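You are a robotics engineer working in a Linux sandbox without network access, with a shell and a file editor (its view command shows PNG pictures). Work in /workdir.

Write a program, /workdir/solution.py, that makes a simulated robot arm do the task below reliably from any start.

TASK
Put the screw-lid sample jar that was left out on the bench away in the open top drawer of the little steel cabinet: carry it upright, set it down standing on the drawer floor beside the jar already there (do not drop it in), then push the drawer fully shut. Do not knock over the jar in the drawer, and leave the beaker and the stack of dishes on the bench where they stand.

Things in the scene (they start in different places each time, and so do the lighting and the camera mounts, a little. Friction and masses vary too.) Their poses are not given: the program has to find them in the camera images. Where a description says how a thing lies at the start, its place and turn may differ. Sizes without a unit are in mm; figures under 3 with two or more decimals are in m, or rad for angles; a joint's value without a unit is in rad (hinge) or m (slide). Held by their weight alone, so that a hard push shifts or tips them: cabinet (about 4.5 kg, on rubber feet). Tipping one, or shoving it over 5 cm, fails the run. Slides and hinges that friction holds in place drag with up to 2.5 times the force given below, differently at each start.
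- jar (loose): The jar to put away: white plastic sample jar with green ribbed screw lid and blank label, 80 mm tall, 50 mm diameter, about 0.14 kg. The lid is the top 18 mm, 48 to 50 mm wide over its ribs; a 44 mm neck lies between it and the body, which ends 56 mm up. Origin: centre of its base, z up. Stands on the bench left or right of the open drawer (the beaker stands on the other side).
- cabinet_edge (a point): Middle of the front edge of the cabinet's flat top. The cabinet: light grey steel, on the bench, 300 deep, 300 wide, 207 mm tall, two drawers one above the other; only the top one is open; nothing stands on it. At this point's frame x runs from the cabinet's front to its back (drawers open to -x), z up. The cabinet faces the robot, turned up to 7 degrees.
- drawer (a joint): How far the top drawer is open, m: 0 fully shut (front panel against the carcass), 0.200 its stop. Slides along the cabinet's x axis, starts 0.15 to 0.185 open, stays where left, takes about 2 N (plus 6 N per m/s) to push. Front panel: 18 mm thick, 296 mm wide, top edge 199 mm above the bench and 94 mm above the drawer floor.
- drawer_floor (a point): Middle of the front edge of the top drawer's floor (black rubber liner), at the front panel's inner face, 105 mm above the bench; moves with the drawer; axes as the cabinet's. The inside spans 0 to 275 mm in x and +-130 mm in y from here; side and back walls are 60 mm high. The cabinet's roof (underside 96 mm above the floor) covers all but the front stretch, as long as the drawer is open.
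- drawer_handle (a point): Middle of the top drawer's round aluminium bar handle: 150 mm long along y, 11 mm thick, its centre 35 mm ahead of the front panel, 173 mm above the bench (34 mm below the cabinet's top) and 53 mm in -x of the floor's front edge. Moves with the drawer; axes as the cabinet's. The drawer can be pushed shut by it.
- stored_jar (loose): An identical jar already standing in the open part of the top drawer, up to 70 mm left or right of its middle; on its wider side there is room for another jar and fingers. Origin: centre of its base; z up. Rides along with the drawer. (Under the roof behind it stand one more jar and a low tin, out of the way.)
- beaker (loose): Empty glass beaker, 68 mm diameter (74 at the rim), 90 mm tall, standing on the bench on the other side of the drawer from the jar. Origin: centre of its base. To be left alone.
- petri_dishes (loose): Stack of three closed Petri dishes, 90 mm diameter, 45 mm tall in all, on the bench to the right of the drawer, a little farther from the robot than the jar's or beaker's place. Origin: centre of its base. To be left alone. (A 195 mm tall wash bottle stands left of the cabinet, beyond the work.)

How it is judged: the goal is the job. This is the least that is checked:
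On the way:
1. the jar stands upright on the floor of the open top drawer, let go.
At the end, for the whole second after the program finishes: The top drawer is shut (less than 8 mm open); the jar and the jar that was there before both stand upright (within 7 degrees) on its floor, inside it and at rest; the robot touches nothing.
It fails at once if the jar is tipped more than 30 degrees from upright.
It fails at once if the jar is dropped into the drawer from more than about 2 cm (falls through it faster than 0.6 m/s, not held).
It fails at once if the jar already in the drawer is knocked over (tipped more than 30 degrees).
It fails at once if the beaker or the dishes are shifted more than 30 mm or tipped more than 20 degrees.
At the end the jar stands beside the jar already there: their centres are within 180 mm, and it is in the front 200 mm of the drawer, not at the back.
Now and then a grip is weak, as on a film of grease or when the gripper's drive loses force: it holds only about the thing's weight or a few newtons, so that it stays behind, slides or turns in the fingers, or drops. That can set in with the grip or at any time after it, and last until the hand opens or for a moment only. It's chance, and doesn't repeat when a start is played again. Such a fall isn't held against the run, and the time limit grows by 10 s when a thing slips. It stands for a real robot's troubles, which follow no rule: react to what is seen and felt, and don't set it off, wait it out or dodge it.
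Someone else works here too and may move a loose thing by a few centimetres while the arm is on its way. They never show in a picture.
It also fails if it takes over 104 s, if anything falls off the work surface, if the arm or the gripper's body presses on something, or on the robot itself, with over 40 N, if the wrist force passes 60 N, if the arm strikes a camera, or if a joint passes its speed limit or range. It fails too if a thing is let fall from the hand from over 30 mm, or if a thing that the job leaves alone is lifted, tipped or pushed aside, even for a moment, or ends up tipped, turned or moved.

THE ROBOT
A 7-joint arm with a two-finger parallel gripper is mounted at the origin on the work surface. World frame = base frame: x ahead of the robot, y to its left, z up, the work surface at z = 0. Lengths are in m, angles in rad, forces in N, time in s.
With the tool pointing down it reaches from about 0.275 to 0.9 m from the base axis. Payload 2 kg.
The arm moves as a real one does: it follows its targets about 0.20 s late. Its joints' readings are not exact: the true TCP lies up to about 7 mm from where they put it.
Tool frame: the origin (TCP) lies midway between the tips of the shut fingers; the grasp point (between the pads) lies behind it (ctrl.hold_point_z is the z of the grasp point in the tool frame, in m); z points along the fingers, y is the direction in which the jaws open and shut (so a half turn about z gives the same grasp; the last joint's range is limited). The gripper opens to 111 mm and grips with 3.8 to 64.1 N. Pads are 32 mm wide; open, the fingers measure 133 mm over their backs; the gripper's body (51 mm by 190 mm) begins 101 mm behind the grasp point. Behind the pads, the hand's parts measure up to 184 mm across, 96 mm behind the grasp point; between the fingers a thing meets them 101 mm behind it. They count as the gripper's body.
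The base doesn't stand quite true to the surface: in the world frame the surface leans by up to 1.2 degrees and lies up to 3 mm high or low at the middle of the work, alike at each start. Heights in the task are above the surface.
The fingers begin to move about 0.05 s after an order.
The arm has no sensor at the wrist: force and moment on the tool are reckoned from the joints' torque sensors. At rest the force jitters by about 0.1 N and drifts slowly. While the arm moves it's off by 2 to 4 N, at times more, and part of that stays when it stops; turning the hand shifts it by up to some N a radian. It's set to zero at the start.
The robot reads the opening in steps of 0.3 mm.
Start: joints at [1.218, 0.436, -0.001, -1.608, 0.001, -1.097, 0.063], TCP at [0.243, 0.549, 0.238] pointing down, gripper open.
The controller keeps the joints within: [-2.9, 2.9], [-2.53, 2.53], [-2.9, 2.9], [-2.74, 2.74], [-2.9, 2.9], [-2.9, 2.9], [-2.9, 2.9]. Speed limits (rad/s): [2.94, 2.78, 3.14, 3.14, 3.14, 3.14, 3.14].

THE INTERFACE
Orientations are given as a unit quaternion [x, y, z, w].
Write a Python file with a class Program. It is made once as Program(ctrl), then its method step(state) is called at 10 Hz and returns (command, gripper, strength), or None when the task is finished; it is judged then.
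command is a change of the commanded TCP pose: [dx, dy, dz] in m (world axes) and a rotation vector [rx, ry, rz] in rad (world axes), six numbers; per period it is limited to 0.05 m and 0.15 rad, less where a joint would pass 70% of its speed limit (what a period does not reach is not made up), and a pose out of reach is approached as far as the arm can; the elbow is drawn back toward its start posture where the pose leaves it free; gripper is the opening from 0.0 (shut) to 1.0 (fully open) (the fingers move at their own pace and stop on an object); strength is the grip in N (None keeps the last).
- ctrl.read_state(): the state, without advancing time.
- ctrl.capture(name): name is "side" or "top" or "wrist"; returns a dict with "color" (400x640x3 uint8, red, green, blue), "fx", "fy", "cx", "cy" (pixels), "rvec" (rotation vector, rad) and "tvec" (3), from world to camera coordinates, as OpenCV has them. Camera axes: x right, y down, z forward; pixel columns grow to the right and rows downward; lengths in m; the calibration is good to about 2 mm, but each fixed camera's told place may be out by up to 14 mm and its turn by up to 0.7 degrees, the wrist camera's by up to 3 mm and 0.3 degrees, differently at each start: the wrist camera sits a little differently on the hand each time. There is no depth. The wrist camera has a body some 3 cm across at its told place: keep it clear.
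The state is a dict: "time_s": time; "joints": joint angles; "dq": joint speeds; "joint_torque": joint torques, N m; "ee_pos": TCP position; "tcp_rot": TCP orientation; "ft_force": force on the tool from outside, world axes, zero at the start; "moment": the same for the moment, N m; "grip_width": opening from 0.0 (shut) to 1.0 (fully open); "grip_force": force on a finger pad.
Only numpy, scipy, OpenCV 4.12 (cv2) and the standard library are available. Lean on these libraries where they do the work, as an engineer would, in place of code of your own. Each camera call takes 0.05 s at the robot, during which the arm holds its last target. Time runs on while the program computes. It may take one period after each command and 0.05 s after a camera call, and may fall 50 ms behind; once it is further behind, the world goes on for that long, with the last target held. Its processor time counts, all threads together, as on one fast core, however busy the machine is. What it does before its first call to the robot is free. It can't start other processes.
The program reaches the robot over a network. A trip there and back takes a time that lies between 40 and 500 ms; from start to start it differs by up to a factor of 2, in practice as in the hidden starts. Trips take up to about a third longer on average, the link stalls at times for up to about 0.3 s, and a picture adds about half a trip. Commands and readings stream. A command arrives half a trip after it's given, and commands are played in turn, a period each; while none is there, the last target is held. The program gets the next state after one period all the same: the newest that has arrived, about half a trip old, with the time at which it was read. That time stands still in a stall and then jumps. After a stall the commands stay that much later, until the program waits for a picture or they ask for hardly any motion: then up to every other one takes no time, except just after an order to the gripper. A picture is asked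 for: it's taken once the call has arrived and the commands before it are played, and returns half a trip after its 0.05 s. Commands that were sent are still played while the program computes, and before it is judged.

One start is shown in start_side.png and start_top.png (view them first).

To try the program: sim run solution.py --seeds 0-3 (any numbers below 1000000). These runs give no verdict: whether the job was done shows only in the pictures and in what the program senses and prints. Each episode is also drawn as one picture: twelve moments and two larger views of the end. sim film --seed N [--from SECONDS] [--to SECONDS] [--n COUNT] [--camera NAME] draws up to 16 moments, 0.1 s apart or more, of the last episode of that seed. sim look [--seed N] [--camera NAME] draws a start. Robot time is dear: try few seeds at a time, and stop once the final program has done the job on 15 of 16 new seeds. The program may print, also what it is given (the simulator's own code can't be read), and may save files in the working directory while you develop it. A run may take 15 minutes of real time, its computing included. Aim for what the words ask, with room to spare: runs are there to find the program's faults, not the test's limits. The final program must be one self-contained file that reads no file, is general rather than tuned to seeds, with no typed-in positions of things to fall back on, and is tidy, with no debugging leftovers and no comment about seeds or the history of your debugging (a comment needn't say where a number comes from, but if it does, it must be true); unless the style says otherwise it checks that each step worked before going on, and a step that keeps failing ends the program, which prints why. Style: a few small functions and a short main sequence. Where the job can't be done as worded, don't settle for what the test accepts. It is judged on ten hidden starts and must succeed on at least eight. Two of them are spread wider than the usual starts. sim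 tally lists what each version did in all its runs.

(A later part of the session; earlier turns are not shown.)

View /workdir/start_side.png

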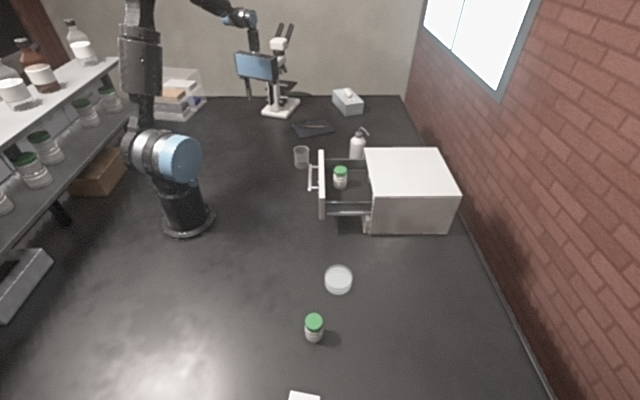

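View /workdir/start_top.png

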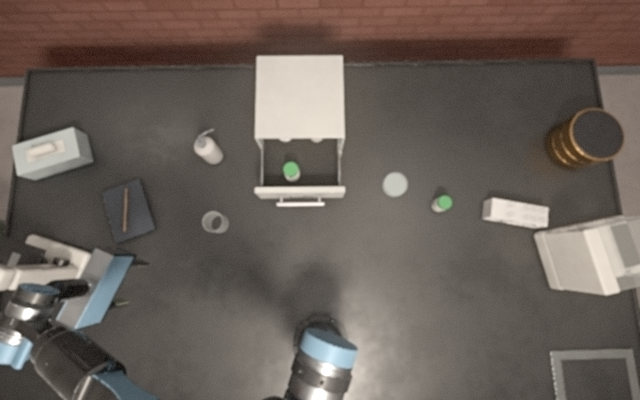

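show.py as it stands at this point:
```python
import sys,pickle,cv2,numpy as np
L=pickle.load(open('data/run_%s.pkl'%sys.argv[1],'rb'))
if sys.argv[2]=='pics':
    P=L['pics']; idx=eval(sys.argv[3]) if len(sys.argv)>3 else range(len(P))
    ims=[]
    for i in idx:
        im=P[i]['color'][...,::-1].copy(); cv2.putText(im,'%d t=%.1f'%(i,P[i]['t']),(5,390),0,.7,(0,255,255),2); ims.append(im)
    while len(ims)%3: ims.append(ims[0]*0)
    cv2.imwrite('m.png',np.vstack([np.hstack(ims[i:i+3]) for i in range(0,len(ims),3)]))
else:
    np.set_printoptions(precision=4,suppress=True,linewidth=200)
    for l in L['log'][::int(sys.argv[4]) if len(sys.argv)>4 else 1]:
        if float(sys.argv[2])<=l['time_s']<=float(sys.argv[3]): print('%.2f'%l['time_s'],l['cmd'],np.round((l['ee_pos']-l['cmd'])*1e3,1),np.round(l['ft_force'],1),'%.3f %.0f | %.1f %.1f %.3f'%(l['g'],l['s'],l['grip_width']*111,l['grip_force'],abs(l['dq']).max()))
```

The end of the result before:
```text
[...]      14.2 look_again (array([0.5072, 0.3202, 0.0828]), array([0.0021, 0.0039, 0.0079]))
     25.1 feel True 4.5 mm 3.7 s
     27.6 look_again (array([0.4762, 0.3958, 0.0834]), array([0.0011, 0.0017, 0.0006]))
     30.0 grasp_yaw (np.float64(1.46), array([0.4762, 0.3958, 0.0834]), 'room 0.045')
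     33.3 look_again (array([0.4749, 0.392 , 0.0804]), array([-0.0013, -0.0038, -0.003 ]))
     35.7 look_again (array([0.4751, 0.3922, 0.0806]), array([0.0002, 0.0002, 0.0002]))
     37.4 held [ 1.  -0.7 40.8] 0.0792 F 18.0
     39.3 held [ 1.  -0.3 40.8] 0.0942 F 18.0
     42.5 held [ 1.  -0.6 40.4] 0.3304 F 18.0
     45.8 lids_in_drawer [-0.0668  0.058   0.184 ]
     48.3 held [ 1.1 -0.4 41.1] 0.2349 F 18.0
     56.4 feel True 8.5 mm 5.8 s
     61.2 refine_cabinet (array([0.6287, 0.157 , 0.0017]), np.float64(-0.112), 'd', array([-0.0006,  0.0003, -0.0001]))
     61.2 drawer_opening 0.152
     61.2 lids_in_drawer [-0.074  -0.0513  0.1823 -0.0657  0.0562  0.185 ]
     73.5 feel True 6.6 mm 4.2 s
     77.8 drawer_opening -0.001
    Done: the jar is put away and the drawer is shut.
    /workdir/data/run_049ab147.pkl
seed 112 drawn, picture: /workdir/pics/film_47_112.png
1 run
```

```bash
cd /workdir; python3 show.py 049ab147 pics "range(1,10)"; python3 show.py 049ab147 14 28 5; sim run dev.py --seeds 238,257,223,217,305 2>&1 | grep -v -e refine_ -e held -e drawer_opening -e drawn
```

View /workdir/m.png

```text
14.88 [0.5094 0.3524 0.1222] [-0.6 -2.1  2.5] [ 3.2 -2.3  3.7] 0.085 18 | 85.1 0.0 0.014
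15.55 [0.5115 0.3595 0.1156] [-2.2 -8.6  8.9] [ 2.8 -2.8  3.4] 0.085 18 | 85.1 0.0 0.035
16.01 [0.5111 0.3557 0.1101] [0.3 3.9 5.3] [ 1.4 -2.5  2.8] 0.085 18 | 85.1 0.0 0.022
16.53 [0.5081 0.3283 0.0697] [ 3.9 31.4 45.7] [ 0.8 -2.8  2.6] 0.085 18 | 85.1 0.0 0.062
17.02 [0.5072 0.3202 0.0578] [ 2.2 23.7 33.6] [ 0.3 -1.4  2.9] 0.085 18 | 85.1 0.0 0.227
17.51 [0.5072 0.3202 0.0578] [0.3 1.5 2.2] [ 0.4 -1.3  0.7] 0.085 18 | 85.1 0.0 0.057
17.97 [0.5072 0.3202 0.0578] [0.4 0.3 0.4] [ 0.7 -2.2  1. ] 0.000 18 | 85.1 0.0 0.013
18.55 [0.5072 0.3202 0.0578] [-0.1  0.2  0.2] [ 0.9 -2.7  0.1] 0.000 18 | 47.5 17.8 0.011
19.05 [0.5072 0.3202 0.0628] [ 0.2  0.5 -4.8] [ 0.9 -2.6 -0.6] 0.000 18 | 47.5 17.8 0.008
19.55 [0.5067 0.3213 0.0628] [ 0.8 -0.6 -0.4] [ 1.9 -2.4 -1.4] 0.000 18 | 47.5 17.8 0.012
20.05 [0.493  0.3527 0.0628] [ 14.3 -31.9   0.4] [ 1.9 -2.6 -2.3] 0.000 18 | 47.5 17.8 0.007
20.55 [0.4769 0.3899 0.0628] [ 22.2 -49.9   0.6] [ 0.6 -3.7  0.1] 0.000 18 | 47.5 17.8 0.107
21.02 [0.475  0.3941 0.0628] [  6.9 -15.    0.1] [ 0.9 -3.9 -1.1] 0.000 18 | 47.5 17.8 0.112
21.54 [0.475  0.3941 0.0628] [ 0.5 -0.1  0.4] [ 2.3 -2.9 -0.3] 0.000 6 | 47.5 17.8 0.004
22.04 [0.475  0.3941 0.0612] [-0.1  0.7  1.8] [ 2.5 -2.4 -0.4] 0.000 6 | 47.8 5.8 0.003
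22.55 [0.475  0.3941 0.0611] [-0.   0.2  1.3] [ 2.6 -1.9 -0.9] 0.000 6 | 47.8 5.8 0.012
23.06 [0.475  0.3941 0.0598] [0.2 0.5 1.8] [ 2.7 -1.6 -0.2] 0.000 6 | 47.8 5.8 0.006
23.54 [0.475  0.3941 0.0589] [0.3 0.5 1.5] [ 2.9 -1.5  0.3] 0.000 6 | 47.8 5.8 0.003
24.05 [0.475  0.3941 0.0583] [0.3 0.5 1.6] [ 2.8 -1.7  0.6] 0.000 6 | 47.8 5.8 0.004
24.52 [0.475  0.3941 0.0569] [0.2 0.4 1.7] [ 2.9 -1.5  1.2] 0.000 6 | 47.8 5.8 0.005
25.06 [0.475  0.3941 0.0583] [ 0.2  0.3 -0.1] [2.3 0.4 7.5] 0.000 6 | 47.8 5.9 0.003
25.55 [0.475  0.3941 0.0583] [ 0.2  0.3 -0.1] [ 2.2  1.2 10.1] 0.085 6 | 47.8 6.0 0.004
26.00 [0.475  0.3941 0.0583] [ 0.   0.4 -0.5] [ 2.1 -1.3  1.1] 0.085 6 | 85.1 0.0 0.008
26.48 [0.4788 0.429  0.1097] [ -3.8 -34.6 -51.3] [ 2.6 -1.7  0.3] 0.085 6 | 85.1 0.0 0.004
26.96 [0.4805 0.4446 0.1326] [ -3.4 -40.4 -57.7] [ 0.4 -3.3 -2.7] 0.085 6 | 85.1 0.0 0.294
27.55 [0.4805 0.4446 0.1326] [ 0.1 -0.3 -0.8] [-0.2 -1.1 -0.5] 0.085 6 | 85.1 0.0 0.054
seed 238: ran (75.28 s, 0.08 s of it while the program computed)
  peaks (forces smoothed over 0.04 s; joint_speed as a share of its limit): {'wrist_N': 15.32, 'joint_speed': 0.42}
  printed:
      3.2 lids_in_drawer [-0.0389 -0.0165  0.177 ]
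      5.8 obstacles_around [-0.1904  0.1766  0.0754]
      5.8 grasp_yaw (np.float64(1.63), array([0.5076, 0.2857, 0.0743]), 'room 0.000')
     11.0 look_again (array([0.5082, 0.2818, 0.0775]), array([ 0.0005, -0.0039,  0.0032]))
     20.5 feel True 4.6 mm 3.0 s
     22.8 look_again (array([0.4663, 0.3535, 0.0796]), array([-0.0001,  0.0027,  0.0021]))
     24.8 grasp_yaw (np.float64(1.6), array([0.4663, 0.3535, 0.0796]), 'room 0.070')
     27.7 look_again (array([0.4653, 0.3553, 0.0783]), array([-0.001 ,  0.0018, -0.0013]))
     29.5 look_again (array([0.4657, 0.3551, 0.0784]), array([ 0.0004, -0.0001,  0.0001]))
    The grip is weak: grasping again.
     35.1 look_again (array([0.4654, 0.3545, 0.0784]), array([-0.0003, -0.0006, -0.    ]))
     46.0 lids_in_drawer [-0.039  -0.0182  0.1798]
     53.2 feel True 5.8 mm 3.4 s
     57.9 lids_in_drawer [-0.0385 -0.0162  0.1781 -0.0882  0.0727  0.1791]
     68.7 feel True 6.9 mm 3.0 s
    Done: the jar is put away and the drawer is shut.
    /workdir/data/run_04a84982.pkl
seed 257: ran (52.03 s, 0.13 s of it while the program computed)
  peaks (forces smoothed over 0.04 s; joint_speed as a share of its limit): {'wrist_N': 15.57, 'joint_speed': 0.43}; upsets: ['jar was moved 25 mm at 6.7 s']
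  printed:
      4.0 lids_in_drawer [-0.1232 -0.0125  0.1776]
      6.9 obstacles_around [-0.1948 -0.2168  0.069 ]
      6.9 grasp_yaw (np.float64(-1.77), array([ 0.5195, -0.3057,  0.0697]), 'room 0.026')
     12.2 look_again (array([ 0.5219, -0.3039,  0.074 ]), array([0.0024, 0.0018, 0.0043]))
     14.1 look_again (array([ 0.5222, -0.3049,  0.0761]), array([ 0.0003, -0.001 ,  0.0022]))
     23.0 lids_in_drawer [-0.1229 -0.011   0.1789]
     29.2 feel True 2.8 mm 2.2 s
     33.9 lids_in_drawer [-0.092   0.0709  0.1773 -0.123  -0.012   0.1787]
     45.2 feel True 8.3 mm 3.4 s
    Done: the jar is put away and the drawer is shut.
    /workdir/data/run_04e1bd40.pkl
seed 223: ran (79.03 s)
  peaks (forces smoothed over 0.04 s; joint_speed as a share of its limit): {'wrist_N': 12.31, 'joint_speed': 0.6}; upsets: ['jar was moved 23 mm at 9.1 s']
  printed:
      3.5 lids_in_drawer [-0.0486  0.0375  0.1903]
      6.5 obstacles_around [-0.1238  0.2104  0.0752]
      6.5 grasp_yaw (np.float64(1.68), array([0.5875, 0.3254, 0.0749]), 'room 0.022')
     11.2 look_again (array([0.6127, 0.3233, 0.0804]), array([ 0.0251, -0.0021,  0.0055]))
     11.2 grasp_yaw (np.float64(1.29), array([0.6127, 0.3233, 0.0804]), 'room 0.009')
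     16.7 look_again (array([0.613 , 0.3228, 0.0824]), array([ 0.0004, -0.0005,  0.002 ]))
     26.4 feel True 4.3 mm 3.3 s
     28.8 look_again (array([0.5751, 0.3963, 0.0841]), array([-0.0007,  0.0019,  0.0017]))
     31.3 grasp_yaw (np.float64(2.14), array([0.5751, 0.3963, 0.0841]), 'room 0.044')
     35.0 look_again (array([0.575 , 0.3945, 0.081 ]), array([-0.0002, -0.0018, -0.0031]))
     37.1 look_again (array([0.5756, 0.3948, 0.0807]), array([ 0.0006,  0.0003, -0.0003]))
     46.6 lids_in_drawer [-0.0477  0.0359  0.1813]
     53.6 feel True 7.3 mm 2.8 s
     58.6 lids_in_drawer [-0.0481  0.0386  0.1833 -0.0885 -0.0575  0.1813]
     71.6 feel True 9.2 mm 4.7 s
    Done: the jar is put away and the drawer is shut.
    /workdir/data/run_04bb26e0.pkl
seed 217: ran (60.34 s)
  peaks (forces smoothed over 0.04 s; joint_speed as a share of its limit): {'wrist_N': 14.05, 'joint_speed': 0.43}
  printed:
      4.6 lids_in_drawer [-0.0667 -0.0649  0.1774]
      8.0 obstacles_around [-0.1701 -0.2298  0.0682]
      8.0 grasp_yaw (np.float64(-2.24), array([ 0.5075, -0.3335,  0.0654]), 'room 0.028')
     14.6 look_again (array([ 0.5111, -0.3342,  0.073 ]), array([ 0.0037, -0.0007,  0.0076]))
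     16.9 look_again (array([ 0.5109, -0.3349,  0.0736]), array([-0.0002, -0.0006,  0.0006]))
     26.7 lids_in_drawer [-0.0652 -0.0636  0.1823]
     35.3 feel True 4.6 mm 3.6 s
     40.4 lids_in_drawer [-0.0826  0.046   0.1818 -0.0667 -0.0646  0.1783]
     52.6 feel True 8.9 mm 3.9 s
    Done: the jar is put away and the drawer is shut.
    /workdir/data/run_049f884e.pkl
seed 305: ran (63.48 s, 0.05 s of it while the program computed)
  peaks (forces smoothed over 0.04 s; joint_speed as a share of its limit): {'wrist_N': 14.04, 'joint_speed': 0.41}; upsets: ['jar was moved 32 mm at 8.0 s']
  printed:
      4.3 lids_in_drawer [-0.0806  0.0348  0.1833]
      6.9 obstacles_around [-0.1429 -0.2401  0.0684]
      6.9 grasp_yaw (np.float64(0.81), array([ 0.5315, -0.3381,  0.0653]), 'room 0.017')
     10.6 look_again (array([ 0.5194, -0.3103,  0.0706]), array([-0.0121,  0.0277,  0.0053]))
     10.6 grasp_yaw (np.float64(-2.25), array([ 0.5194, -0.3103,  0.0706]), 'room 0.012')
     19.3 look_again (array([ 0.5196, -0.3109,  0.0736]), array([ 0.0002, -0.0006,  0.003 ]))
     21.2 look_again (array([ 0.5196, -0.3114,  0.0735]), array([-0.    , -0.0005, -0.0002]))
     33.0 lids_in_drawer [-0.0811  0.0353  0.1835]
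     41.4 feel True 7.9 mm 4.4 s
     46.0 lids_in_drawer [-0.0806  0.0351  0.1817 -0.0752 -0.0627  0.1788]
     56.8 feel True 7.1 mm 3.4 s
    Done: the jar is put away and the drawer is shut.
    /workdir/data/run_048e13ff.pkl
5 run
```

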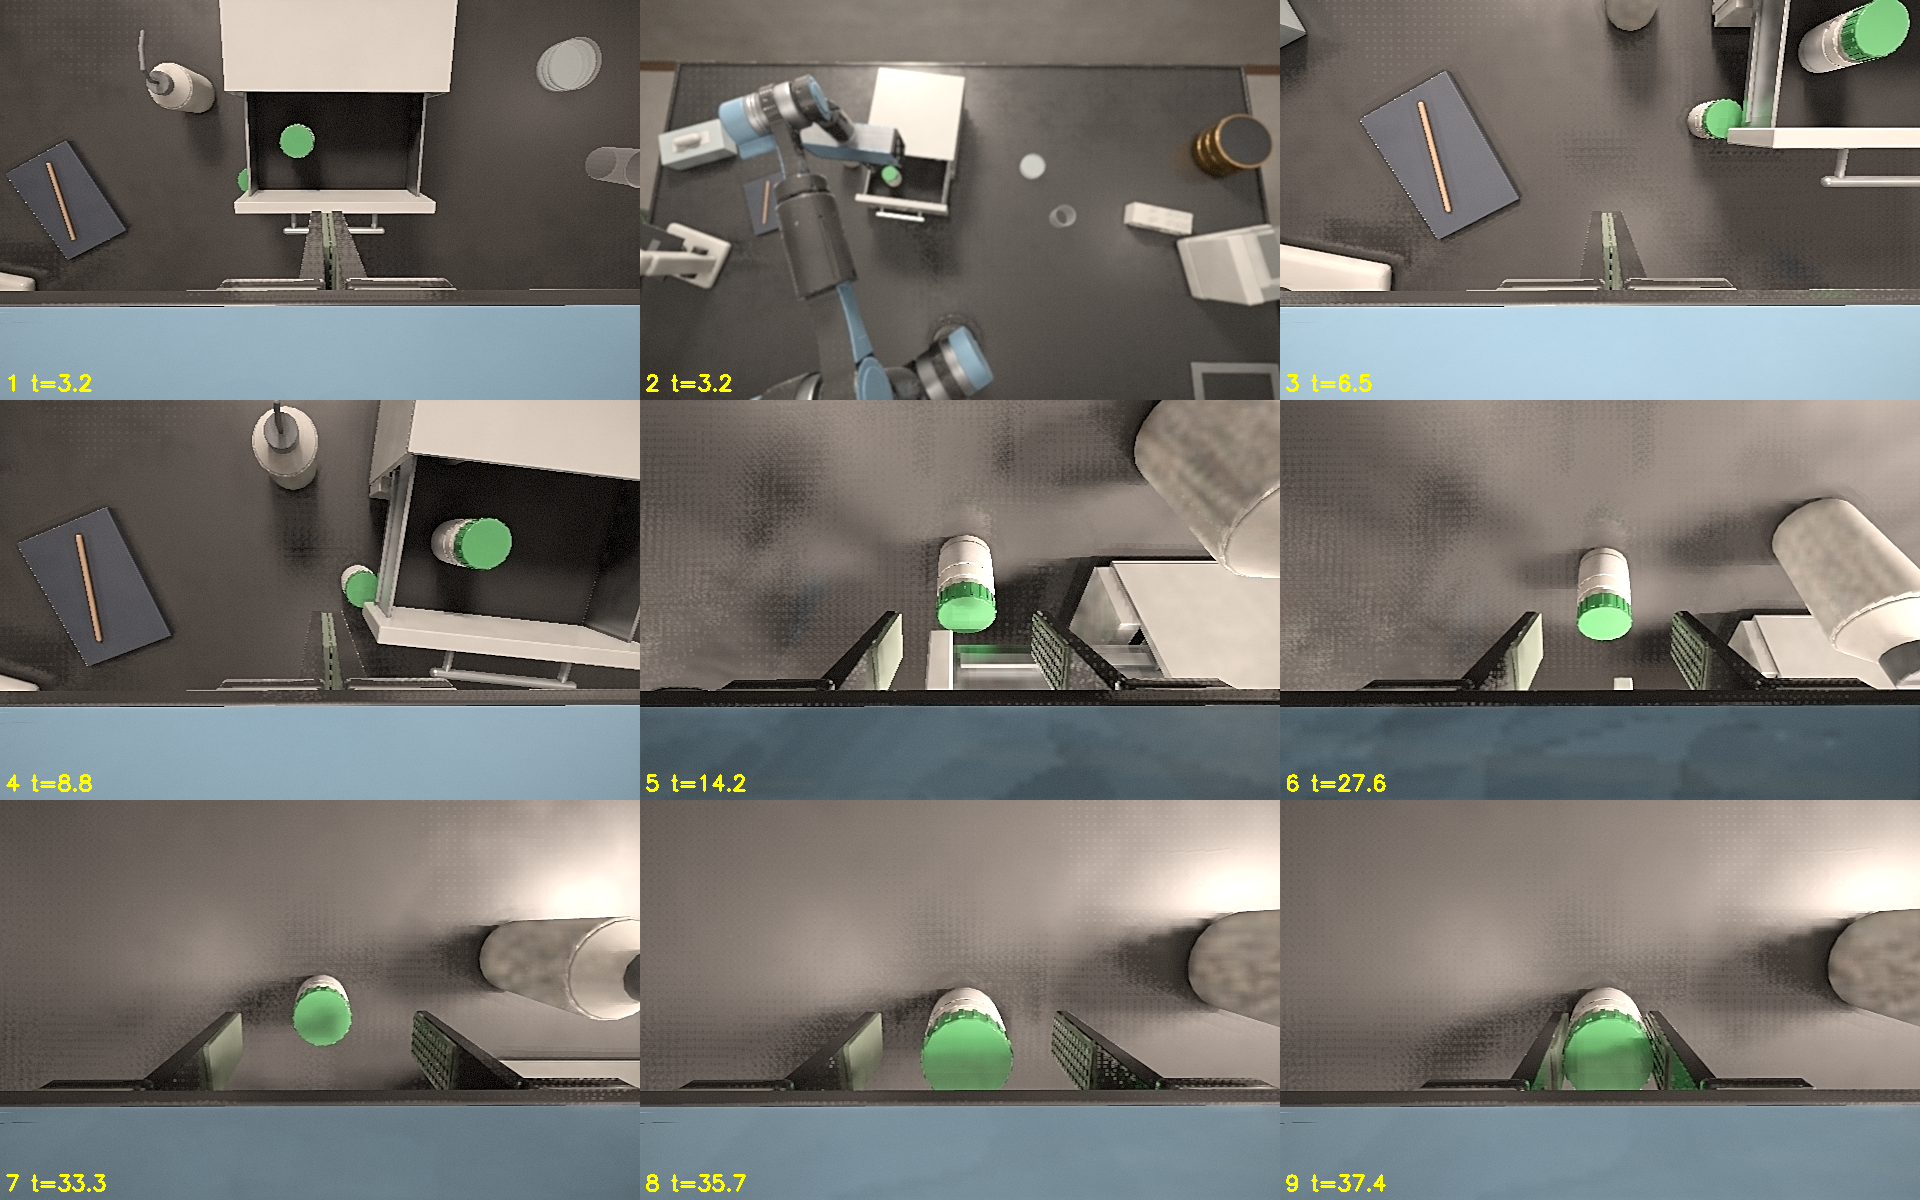

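```bash
cd /workdir; python3 - <<'E'
import pickle,cv2,numpy as np
out=[]
for f in ('049ab147','04a84982','04e1bd40','04bb26e0','049f884e','048e13ff'):
    P=[s for s in pickle.load(open(f'data/run_{f}.pkl','rb'))['pics'] if s['name']=='wrist' and s['target'][2]>.44]
    T=[s for s in pickle.load(open(f'data/run_{f}.pkl','rb'))['pics'] if s['name']=='top']
    a,b=P[0]['color'][:290,:,::-1],P[1]['color'][:290,:,::-1]
    c,d=T[1]['color'][:290,:,::-1],T[-1]['color'][:290,:,::-1]
    out.append(np.hstack([a,b,cv2.absdiff(T[0]['color'][:290,:,::-1].copy(),d.copy()).clip(0,85)*3]))
cv2.imwrite('m.png',np.vstack(out))
E
cp m.png m2.png; python3 show.py 04bb26e0 pics "range(3,9)"
```

View /workdir/m2.png

View /workdir/m.png

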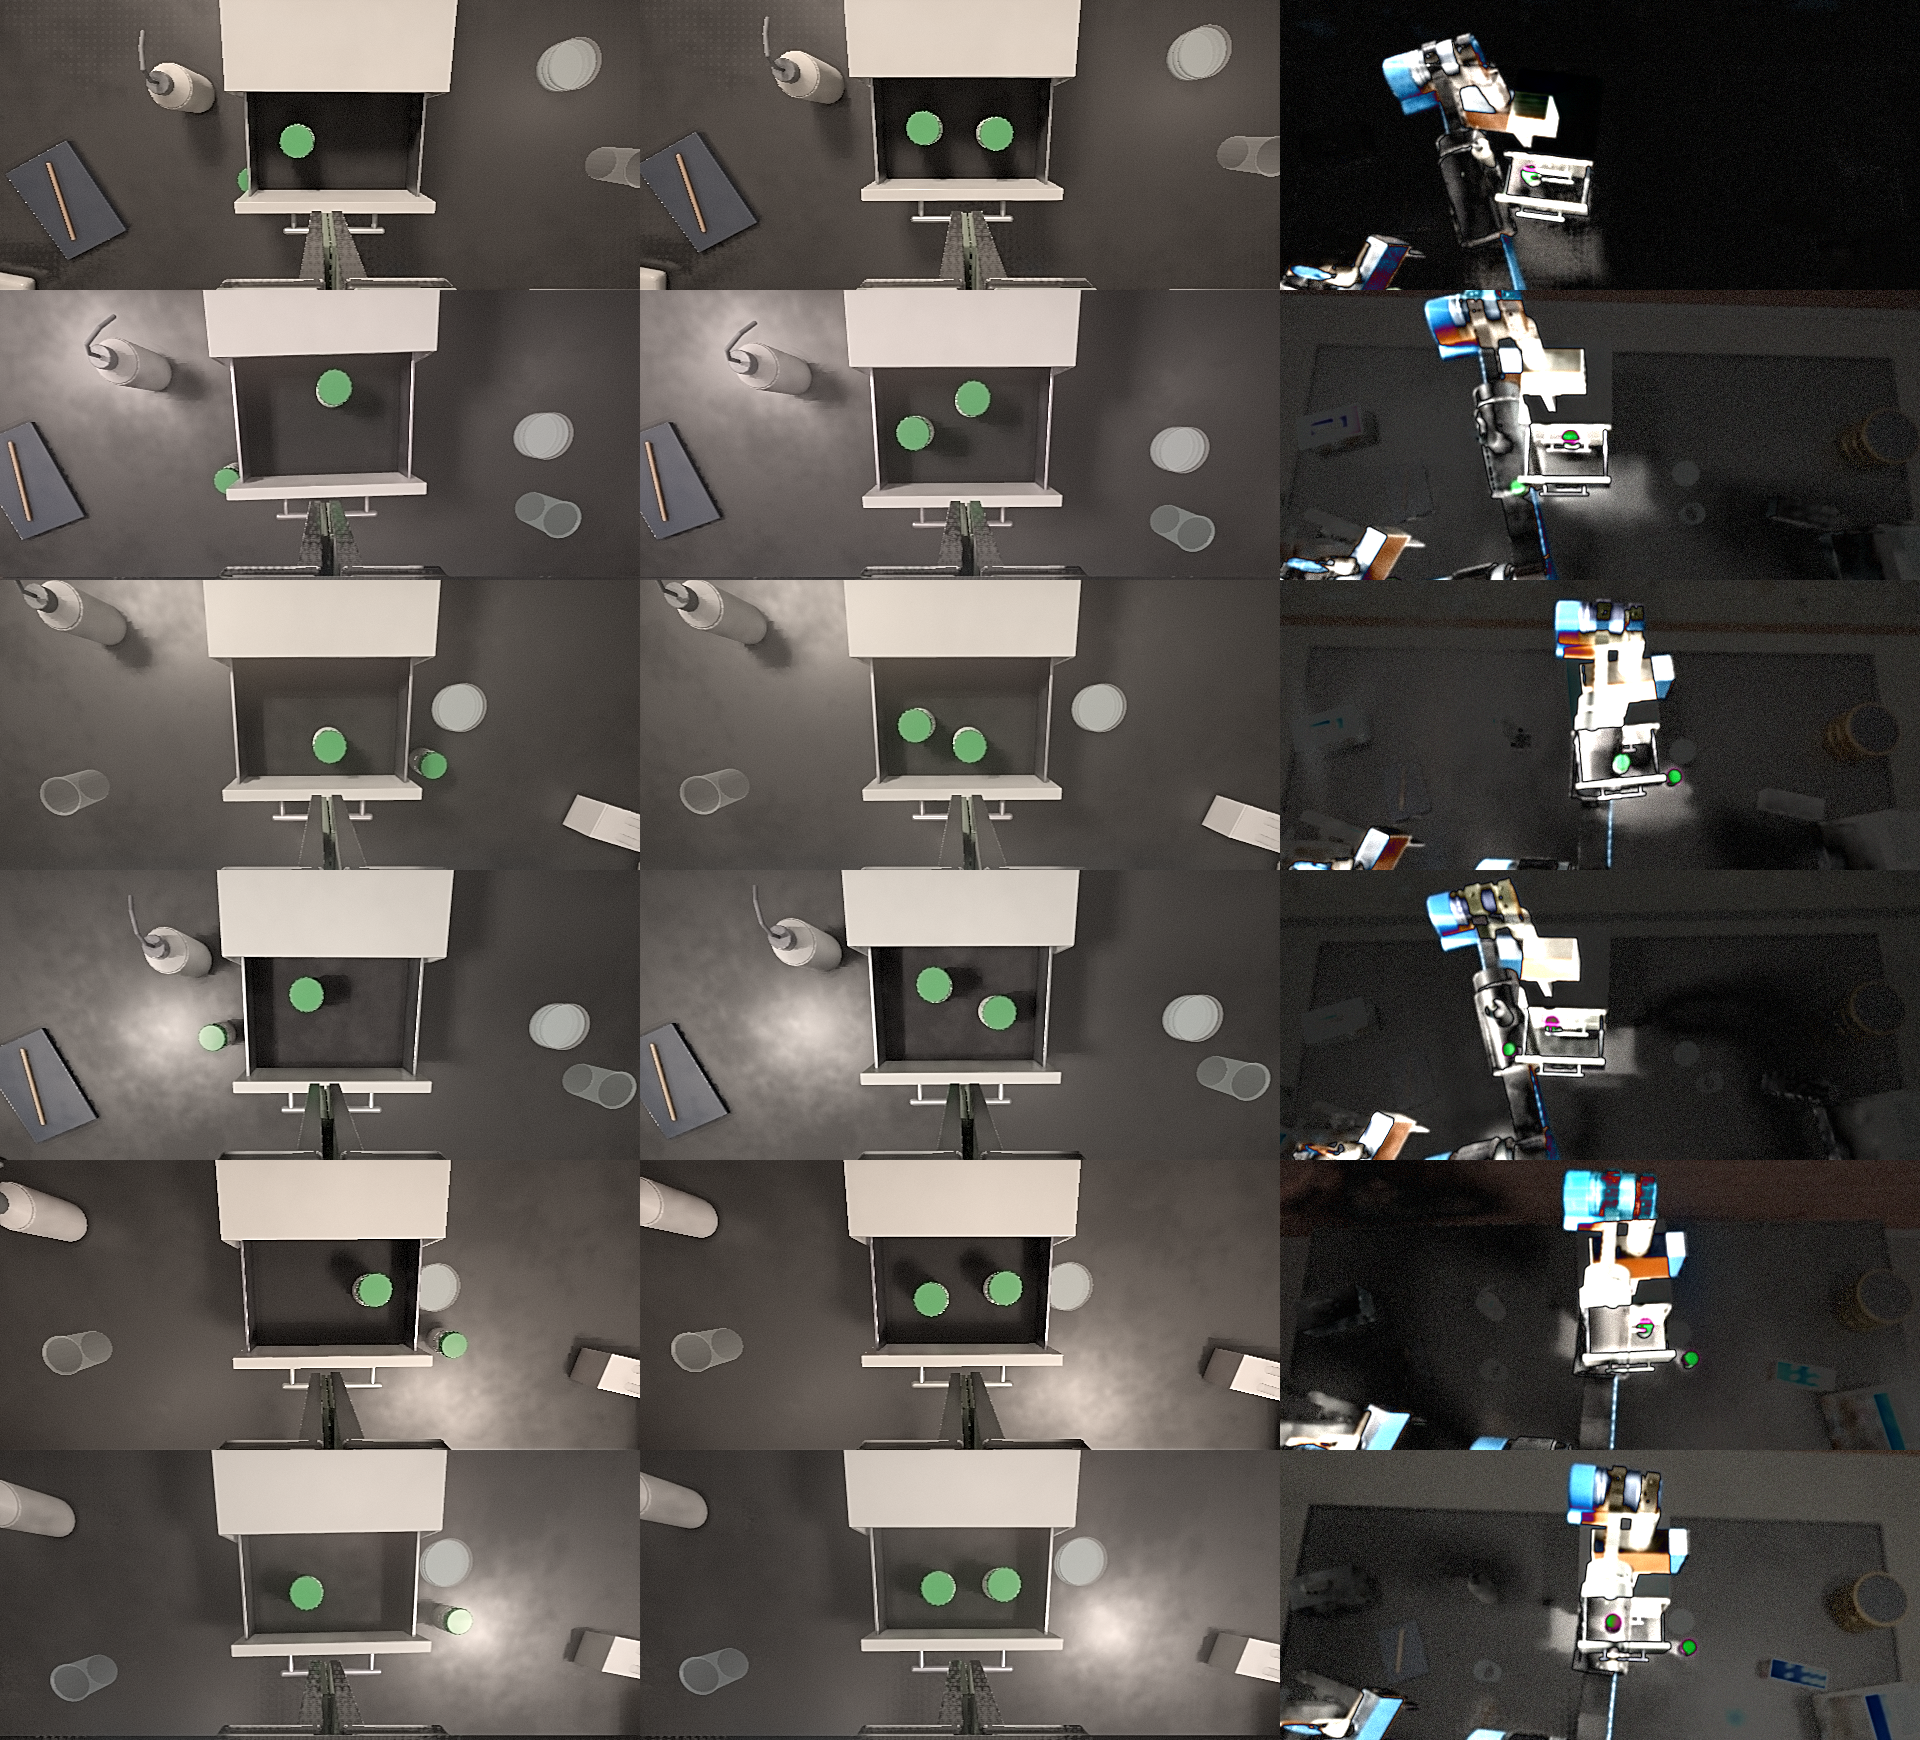

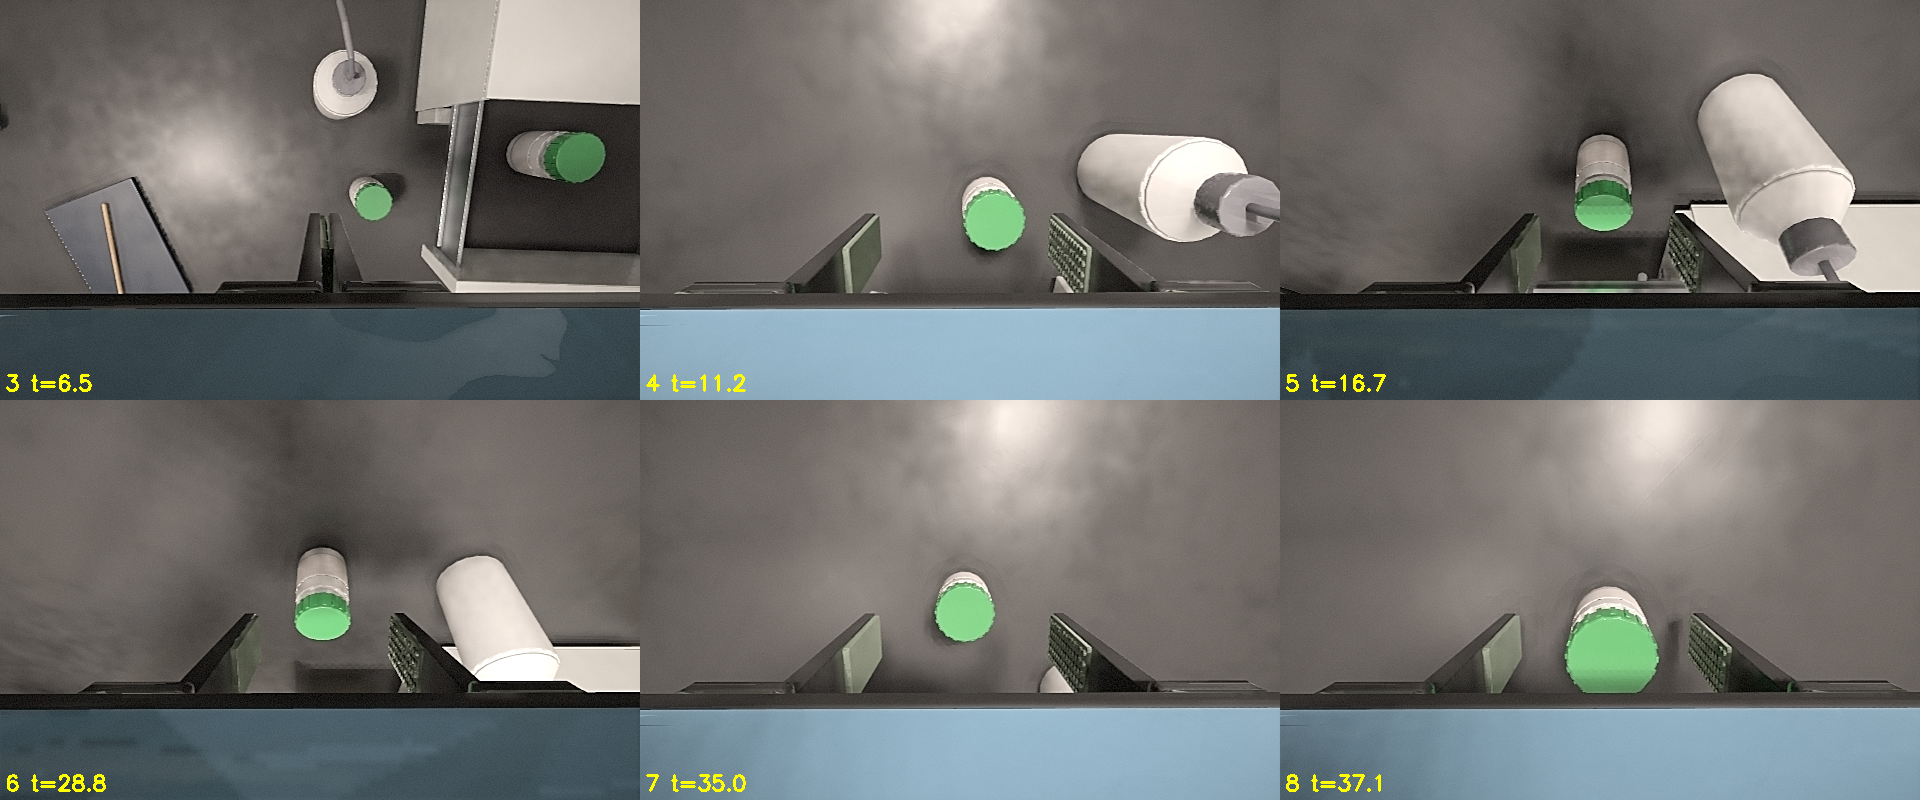

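```bash
cd /workdir; python3 - <<'E'
import ast,re
s=open('solution.py').read(); t=ast.parse(s)
names={n.id for n in ast.walk(t) if isinstance(n,ast.Name) and isinstance(n.ctx,ast.Store) and n.id.isupper()}|{n.name for n in ast.walk(t) if isinstance(n,ast.FunctionDef)}
print('unused',[n for n in names if len(re.findall(r'\b%s\b'%n,s))<2], len(s.splitlines()),'lines')
E
sed -n '/^def find_jar/,/^def lift/p' solution.py; sim run solution.py --seeds 400-407 | grep -v -e drawn -e printed
```

```text
unused [] 577 lines
def find_jar(arm, cabinet, look_yaw):
    """Find the jar on the bench and look at it from above. Returns its lid and the obstacles around it."""
    place = loose_lid(arm.look("top"), cabinet)
    for side in (1, -1):
        if place is None:  # the arm or the drawer may hide it from the top camera
            yield from arm.move(cabinet.world(-0.22, side * 0.3, CARRY_HEIGHT), cabinet.yaw, speed=0.45)
            place = loose_lid(arm.look(), cabinet)
    if place is None:
        raise Failure("no jar is in sight on the bench within reach")
    viewpoint = place + cabinet.direction(0.0, 0.06 * cabinet.side_of(place))
    yield from arm.move(np.r_[viewpoint[:2], CARRY_HEIGHT], look_yaw, speed=0.45)
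    view = arm.look()
    lid = lid_near(view, place, 0.15)
    if lid is None or abs(lid[2] - JAR_HEIGHT) > 0.03:
        raise Retry("the jar is not seen standing on the bench")
    return lid, obstacles_around(view, cabinet, lid)


def look_again(arm, lid, within):
    lid = lid_near(arm.look(), lid, within)
    if lid is None:
        raise Retry("the jar is lost from sight")
    return lid


def close_on_jar(arm):
    arm.strength = FIRM
    yield from arm.set_fingers(0.0)
    if abs(arm.width() - 2 * JAR_RADIUS) > 0.007:
        raise Retry("the fingers did not close on the jar")


def draw_out(arm, cabinet, lid):
    """Reach in with the hand leaning away from the drawer, and stand the jar farther out. Returns its lid."""
    side = cabinet.side_of(lid)
    back = np.cos(LEAN) * UP + cabinet.direction(0.0, side * np.sin(LEAN))
    arm.opening = 0.085
    yield from arm.rise()
    yield from arm.move(lid + 0.2 * back, cabinet.yaw + side * np.pi / 2, LEAN)
    yield from arm.move(lid + 0.06 * back)
    lid = look_again(arm, lid, 0.06)
    if abs(cabinet.local(lid)[1]) < CABINET_HALF - 0.015:
        raise Failure("the jar stands too far under the drawer to be reached")
    yield from arm.move(lid - 0.025 * UP + 0.07 * back)
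    yield from arm.move(lid - 0.025 * UP, speed=0.15)
    yield from close_on_jar(arm)
    pull = cabinet.direction(-0.04, side * 0.07)
    yield from arm.move(arm.target + 0.005 * UP)
    yield from arm.move(arm.target + pull, speed=0.1)
    arm.strength = GENTLE
    yield from arm.feel(-UP, 0.009, force=3.5, max_lead=0.0018)
    yield from arm.set_fingers(0.085)
    yield from arm.move(arm.target + 0.09 * back)
    lid = look_again(arm, lid + pull, 0.1)
    yield from arm.move(arm.target + 0.13 * back)
    return lid


def approach(arm, cabinet, lid, obstacles, carry_yaw):
    """Bring the open hand just above the jar, turned clear of all else, following the jar if it is moved."""
    for _ in range(ATTEMPTS):
        yaw = grasp_yaw(lid, obstacles, arm.yaw, carry_yaw)
        if room(lid, yaw, obstacles) < 0.01 and abs(cabinet.local(lid)[1]) < CABINET_HALF + 0.07:
            lid = yield from draw_out(arm, cabinet, lid)
            continue
        arm.opening = FULL_OPENING
        if yaw != arm.yaw or arm.target[2] > CABINET_TOP:
            yield from arm.rise()
            yield from arm.move(np.r_[lid[:2], CLEAR_HEIGHT], yaw)
        yield from arm.move(lid + 0.05 * UP)
        lid = look_again(arm, lid, 0.1)
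        if np.linalg.norm((lid - arm.target)[:2]) < 0.007:
            return lid
    raise Retry("the hand does not get over the jar")


def lift(arm):
seed 400: ran (53.95 s, 0.06 s of it while the program computed)
  peaks (forces smoothed over 0.04 s; joint_speed as a share of its limit): {'wrist_N': 14.69, 'joint_speed': 0.43}
    Done: the jar is put away and the drawer is shut.
seed 401: ran (50.46 s, 0.11 s of it while the program computed)
  peaks (forces smoothed over 0.04 s; joint_speed as a share of its limit): {'wrist_N': 15.67, 'joint_speed': 0.42}; upsets: ['jar was moved 19 mm at 9.5 s']
    Done: the jar is put away and the drawer is shut.
seed 402: ran (54.47 s, 0.05 s of it while the program computed)
  peaks (forces smoothed over 0.04 s; joint_speed as a share of its limit): {'wrist_N': 14.75, 'joint_speed': 0.43}; upsets: ['jar was moved 20 mm at 8.1 s']
    Done: the jar is put away and the drawer is shut.
seed 403: ran (57.56 s, 0.06 s of it while the program computed)
  peaks (forces smoothed over 0.04 s; joint_speed as a share of its limit): {'wrist_N': 14.92, 'joint_speed': 0.52}; upsets: ['jar was moved 28 mm at 8.6 s']
    The grip is weak: grasping again.
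    Done: the jar is put away and the drawer is shut.
seed 404: ran (55.37 s, 0.06 s of it while the program computed)
  peaks (forces smoothed over 0.04 s; joint_speed as a share of its limit): {'wrist_N': 17.74, 'joint_speed': 0.43}; upsets: ['jar was moved 27 mm at 10.1 s']
    Done: the jar is put away and the drawer is shut.
seed 405: ran (54.81 s, 0.06 s of it while the program computed)
  peaks (forces smoothed over 0.04 s; joint_speed as a share of its limit): {'wrist_N': 16.34, 'joint_speed': 0.42}
    Done: the jar is put away and the drawer is shut.
seed 406: ran (56.39 s, 0.06 s of it while the program computed)
  peaks (forces smoothed over 0.04 s; joint_speed as a share of its limit): {'wrist_N': 15.05, 'joint_speed': 0.42}
    Done: the jar is put away and the drawer is shut.
seed 407: ran (51.68 s, 0.11 s of it while the program computed)
  peaks (forces smoothed over 0.04 s; joint_speed as a share of its limit): {'wrist_N': 15.34, 'joint_speed': 0.46}
    The grip is weak: grasping again.
    Done: the jar is put away and the drawer is shut.
8 run
```

```bash
cd /workdir; sim run solution.py --seeds 408-415 | grep -v -e drawn -e printed; python3 - <<'E'
import cv2,glob,numpy as np
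ims=[]
for s in range(400,416):
    im=cv2.imread(glob.glob(f'pics/film_*_{s}.png')[0])
    t=np.hstack([im[0:225,0:300],im[450:675,0:300],cv2.resize(im[675:1010,0:600],(403,225))]); cv2.putText(t,str(s),(5,220),0,.7,(0,255,255),2); ims.append(t)
cv2.imwrite('m.png',np.vstack([np.hstack(ims[i:i+2]) for i in range(0,16,2)]))
E
sim tally
```

View /workdir/m.png

```text
seed 408: ran (55.54 s, 0.05 s of it while the program computed)
  peaks (forces smoothed over 0.04 s; joint_speed as a share of its limit): {'wrist_N': 14.64, 'joint_speed': 0.44}; upsets: ['jar was moved 26 mm at 7.2 s']
    Done: the jar is put away and the drawer is shut.
seed 409: ran (57.94 s, 0.06 s of it while the program computed)
  peaks (forces smoothed over 0.04 s; joint_speed as a share of its limit): {'wrist_N': 15.55, 'joint_speed': 0.44}
    Done: the jar is put away and the drawer is shut.
seed 410: ran (55.68 s, 0.05 s of it while the program computed)
  peaks (forces smoothed over 0.04 s; joint_speed as a share of its limit): {'wrist_N': 15.1, 'joint_speed': 0.45}
    Done: the jar is put away and the drawer is shut.
seed 411: ran (52.53 s, 0.11 s of it while the program computed)
  peaks (forces smoothed over 0.04 s; joint_speed as a share of its limit): {'wrist_N': 14.61, 'joint_speed': 0.43}; upsets: ['jar was moved 29 mm at 9.5 s']
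    Done: the jar is put away and the drawer is shut.
seed 412: ran (51.63 s, 0.11 s of it while the program computed)
  peaks (forces smoothed over 0.04 s; joint_speed as a share of its limit): {'wrist_N': 14.69, 'joint_speed': 0.42}
    Done: the jar is put away and the drawer is shut.
seed 413: ran (56.84 s, 0.07 s of it while the program computed)
  peaks (forces smoothed over 0.04 s; joint_speed as a share of its limit): {'wrist_N': 15.3, 'joint_speed': 0.42}; upsets: ['jar was moved 29 mm at 11.8 s']
    Done: the jar is put away and the drawer is shut.
seed 414: ran (55.48 s, 0.09 s of it while the program computed)
  peaks (forces smoothed over 0.04 s; joint_speed as a share of its limit): {'wrist_N': 15.93, 'joint_speed': 0.44}
    Done: the jar is put away and the drawer is shut.
seed 415: ran (48.77 s, 0.06 s of it while the program computed)
  peaks (forces smoothed over 0.04 s; joint_speed as a share of its limit): {'wrist_N': 15.37, 'joint_speed': 0.42}
    Done: the jar is put away and the drawer is shut.
8 run
version 1, probe.py: 2 runs, on seeds 0-1; peak wrist force 0 N, highest fall 0 mm, largest shift of a thing to be left alone 0 mm
version 2, probe2.py: 1 runs, on seeds 1; peak wrist force 46 N, highest fall 0 mm, largest shift of a thing to be left alone 0 mm
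version 3, dev.py: 2 runs, on seeds 0-1; peak wrist force 15 N, highest fall 0 mm, largest shift of a thing to be left alone 161 mm
version 4, dev.py: 6 runs, on seeds 2-7; peak wrist force 14 N, highest fall 0 mm, largest shift of a thing to be left alone 185 mm
version 5, dev.py: 8 runs, on seeds 8-15; peak wrist force 13 N, highest fall 0 mm, largest shift of a thing to be left alone 180 mm
version 6, dev.py: 8 runs, on seeds 13-14,16-21; peak wrist force 17 N, highest fall 0 mm, largest shift of a thing to be left alone 172 mm
version 7, dev.py: 2 runs, on seeds 16,18; peak wrist force 16 N, highest fall 0 mm, largest shift of a thing to be left alone 184 mm
version 8, dev_inj.py: 1 runs, on seeds 22; peak wrist force 14 N, highest fall 15 mm, largest shift of a thing to be left alone 166 mm
version 9, solution.py: 16 runs, on seeds 100-115; peak wrist force 37 N, highest fall 0 mm, largest shift of a thing to be left alone 184 mm
version 10, dev.py: 6 runs, on seeds 112,217,223,238,257,305; peak wrist force 16 N, highest fall 0 mm, largest shift of a thing to be left alone 183 mm
version 11, solution.py as it stands: 16 runs, on seeds 400-415; peak wrist force 18 N, highest fall 0 mm, largest shift of a thing to be left alone 185 mm
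```

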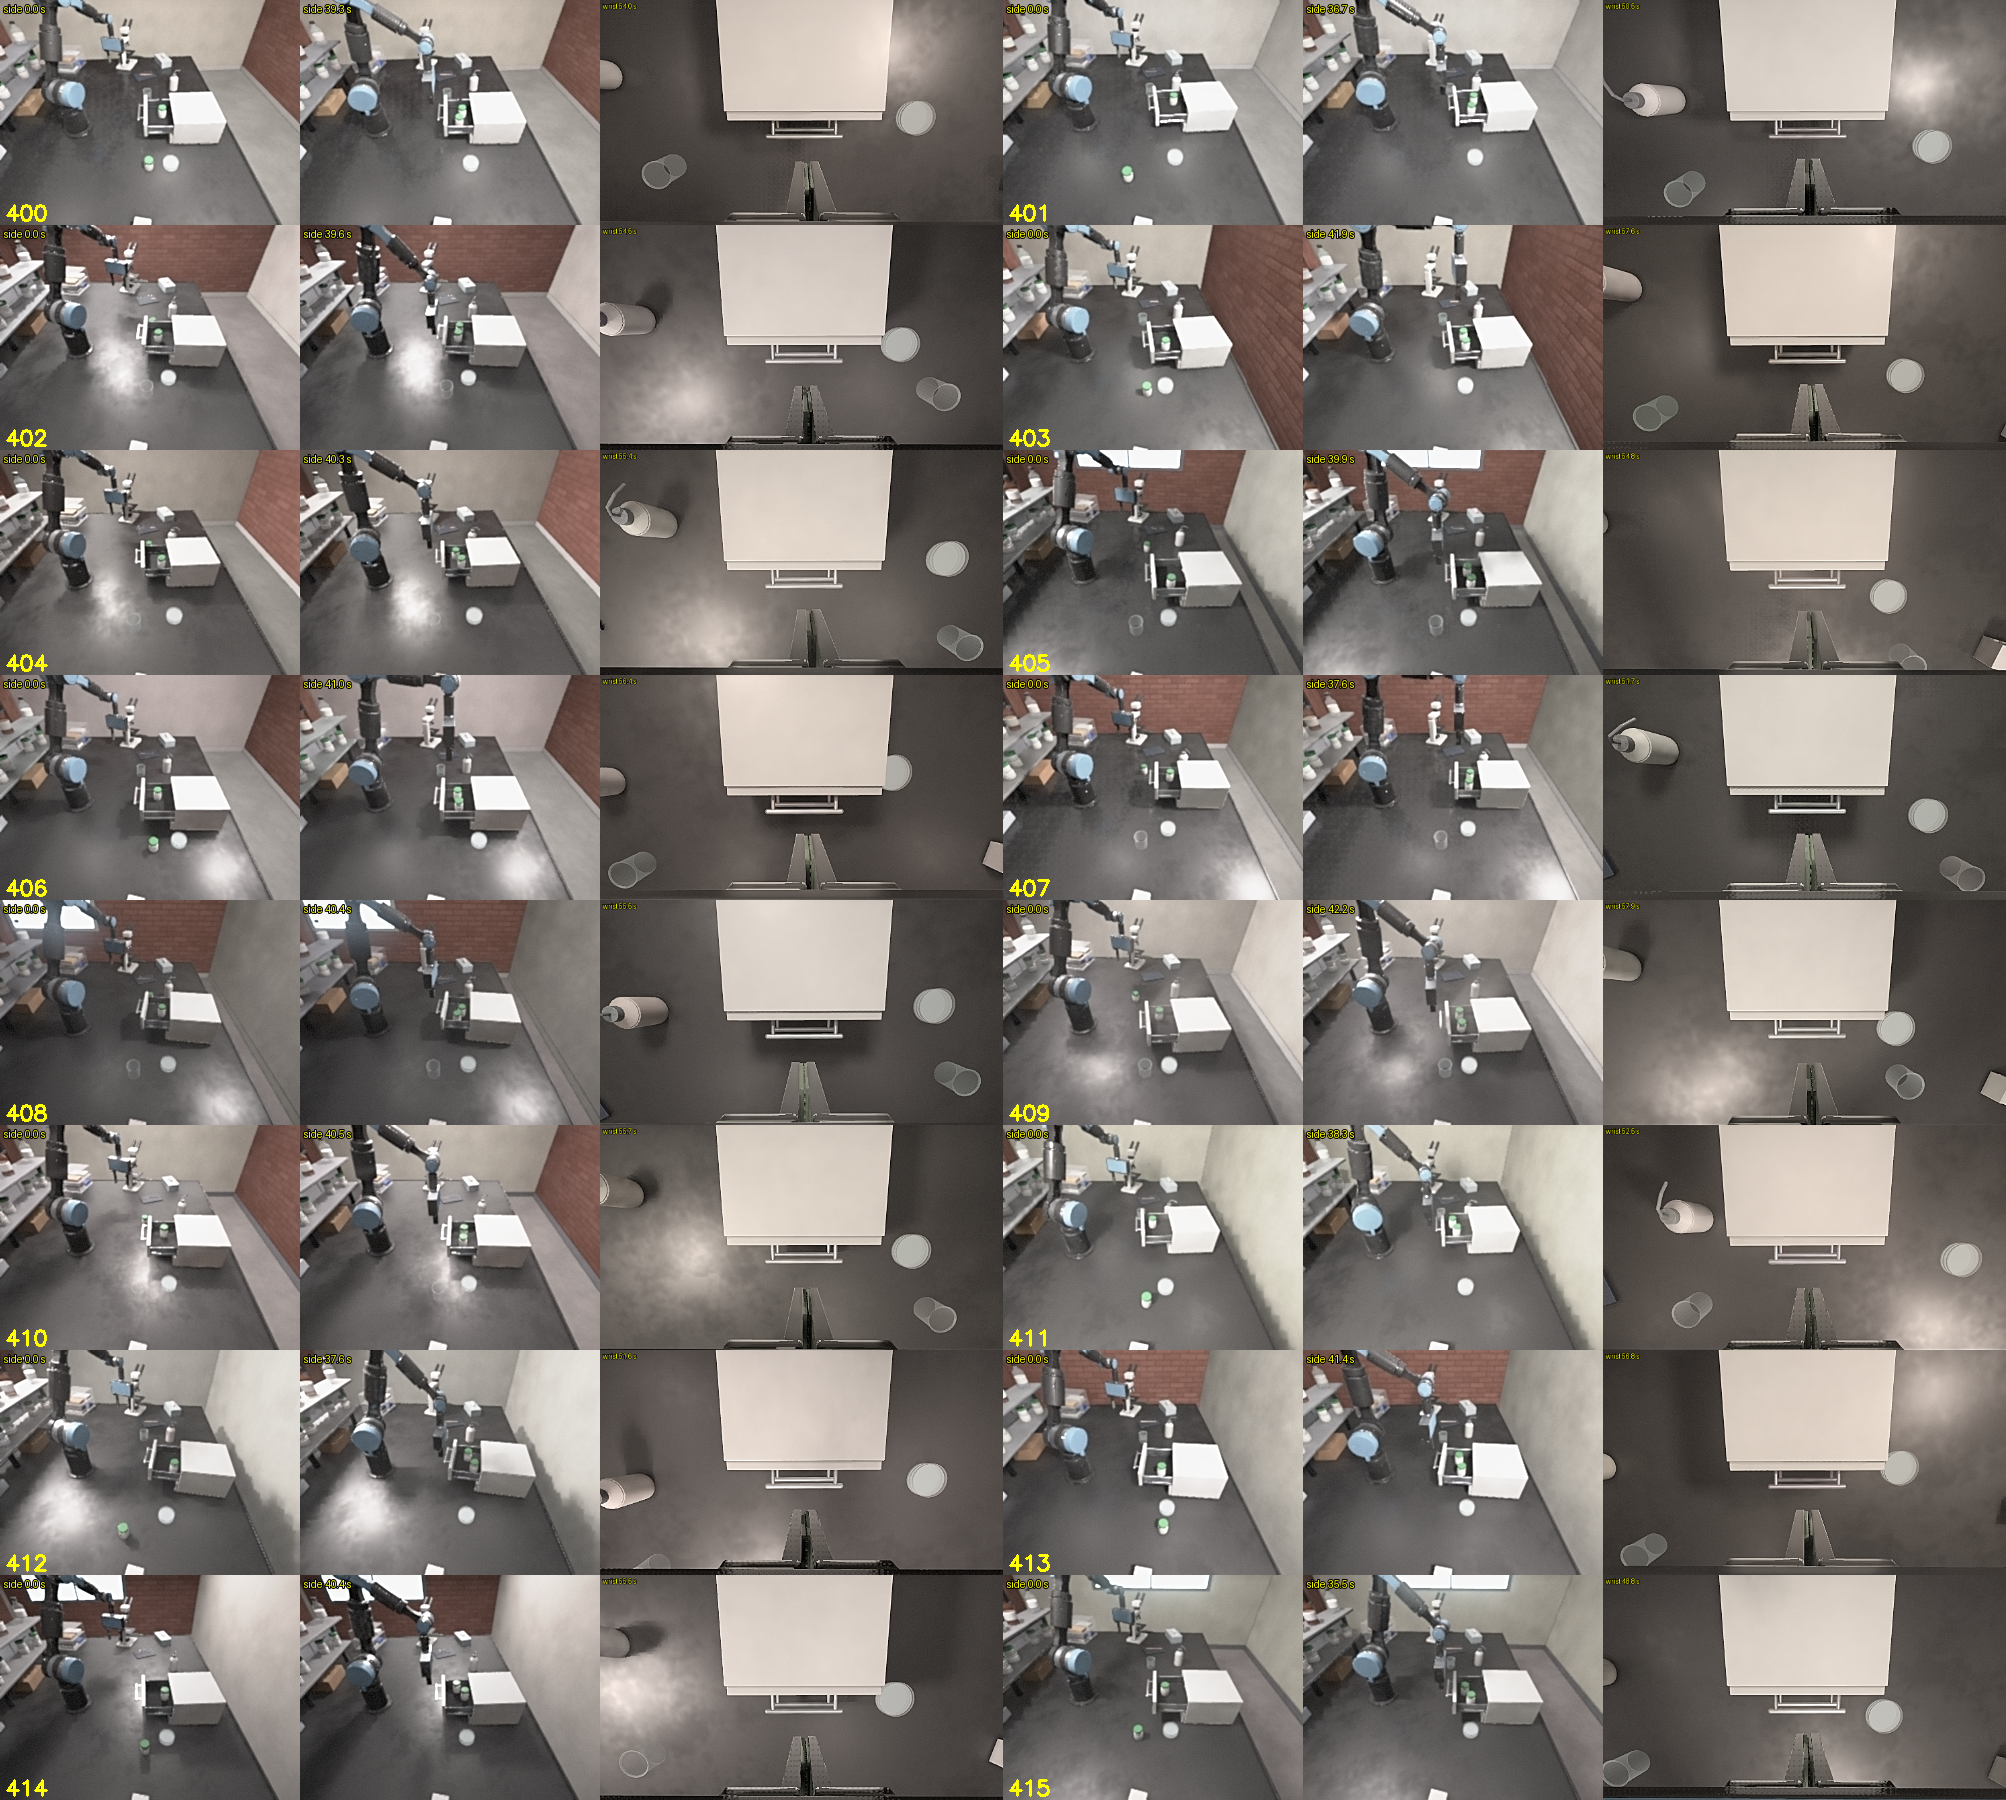

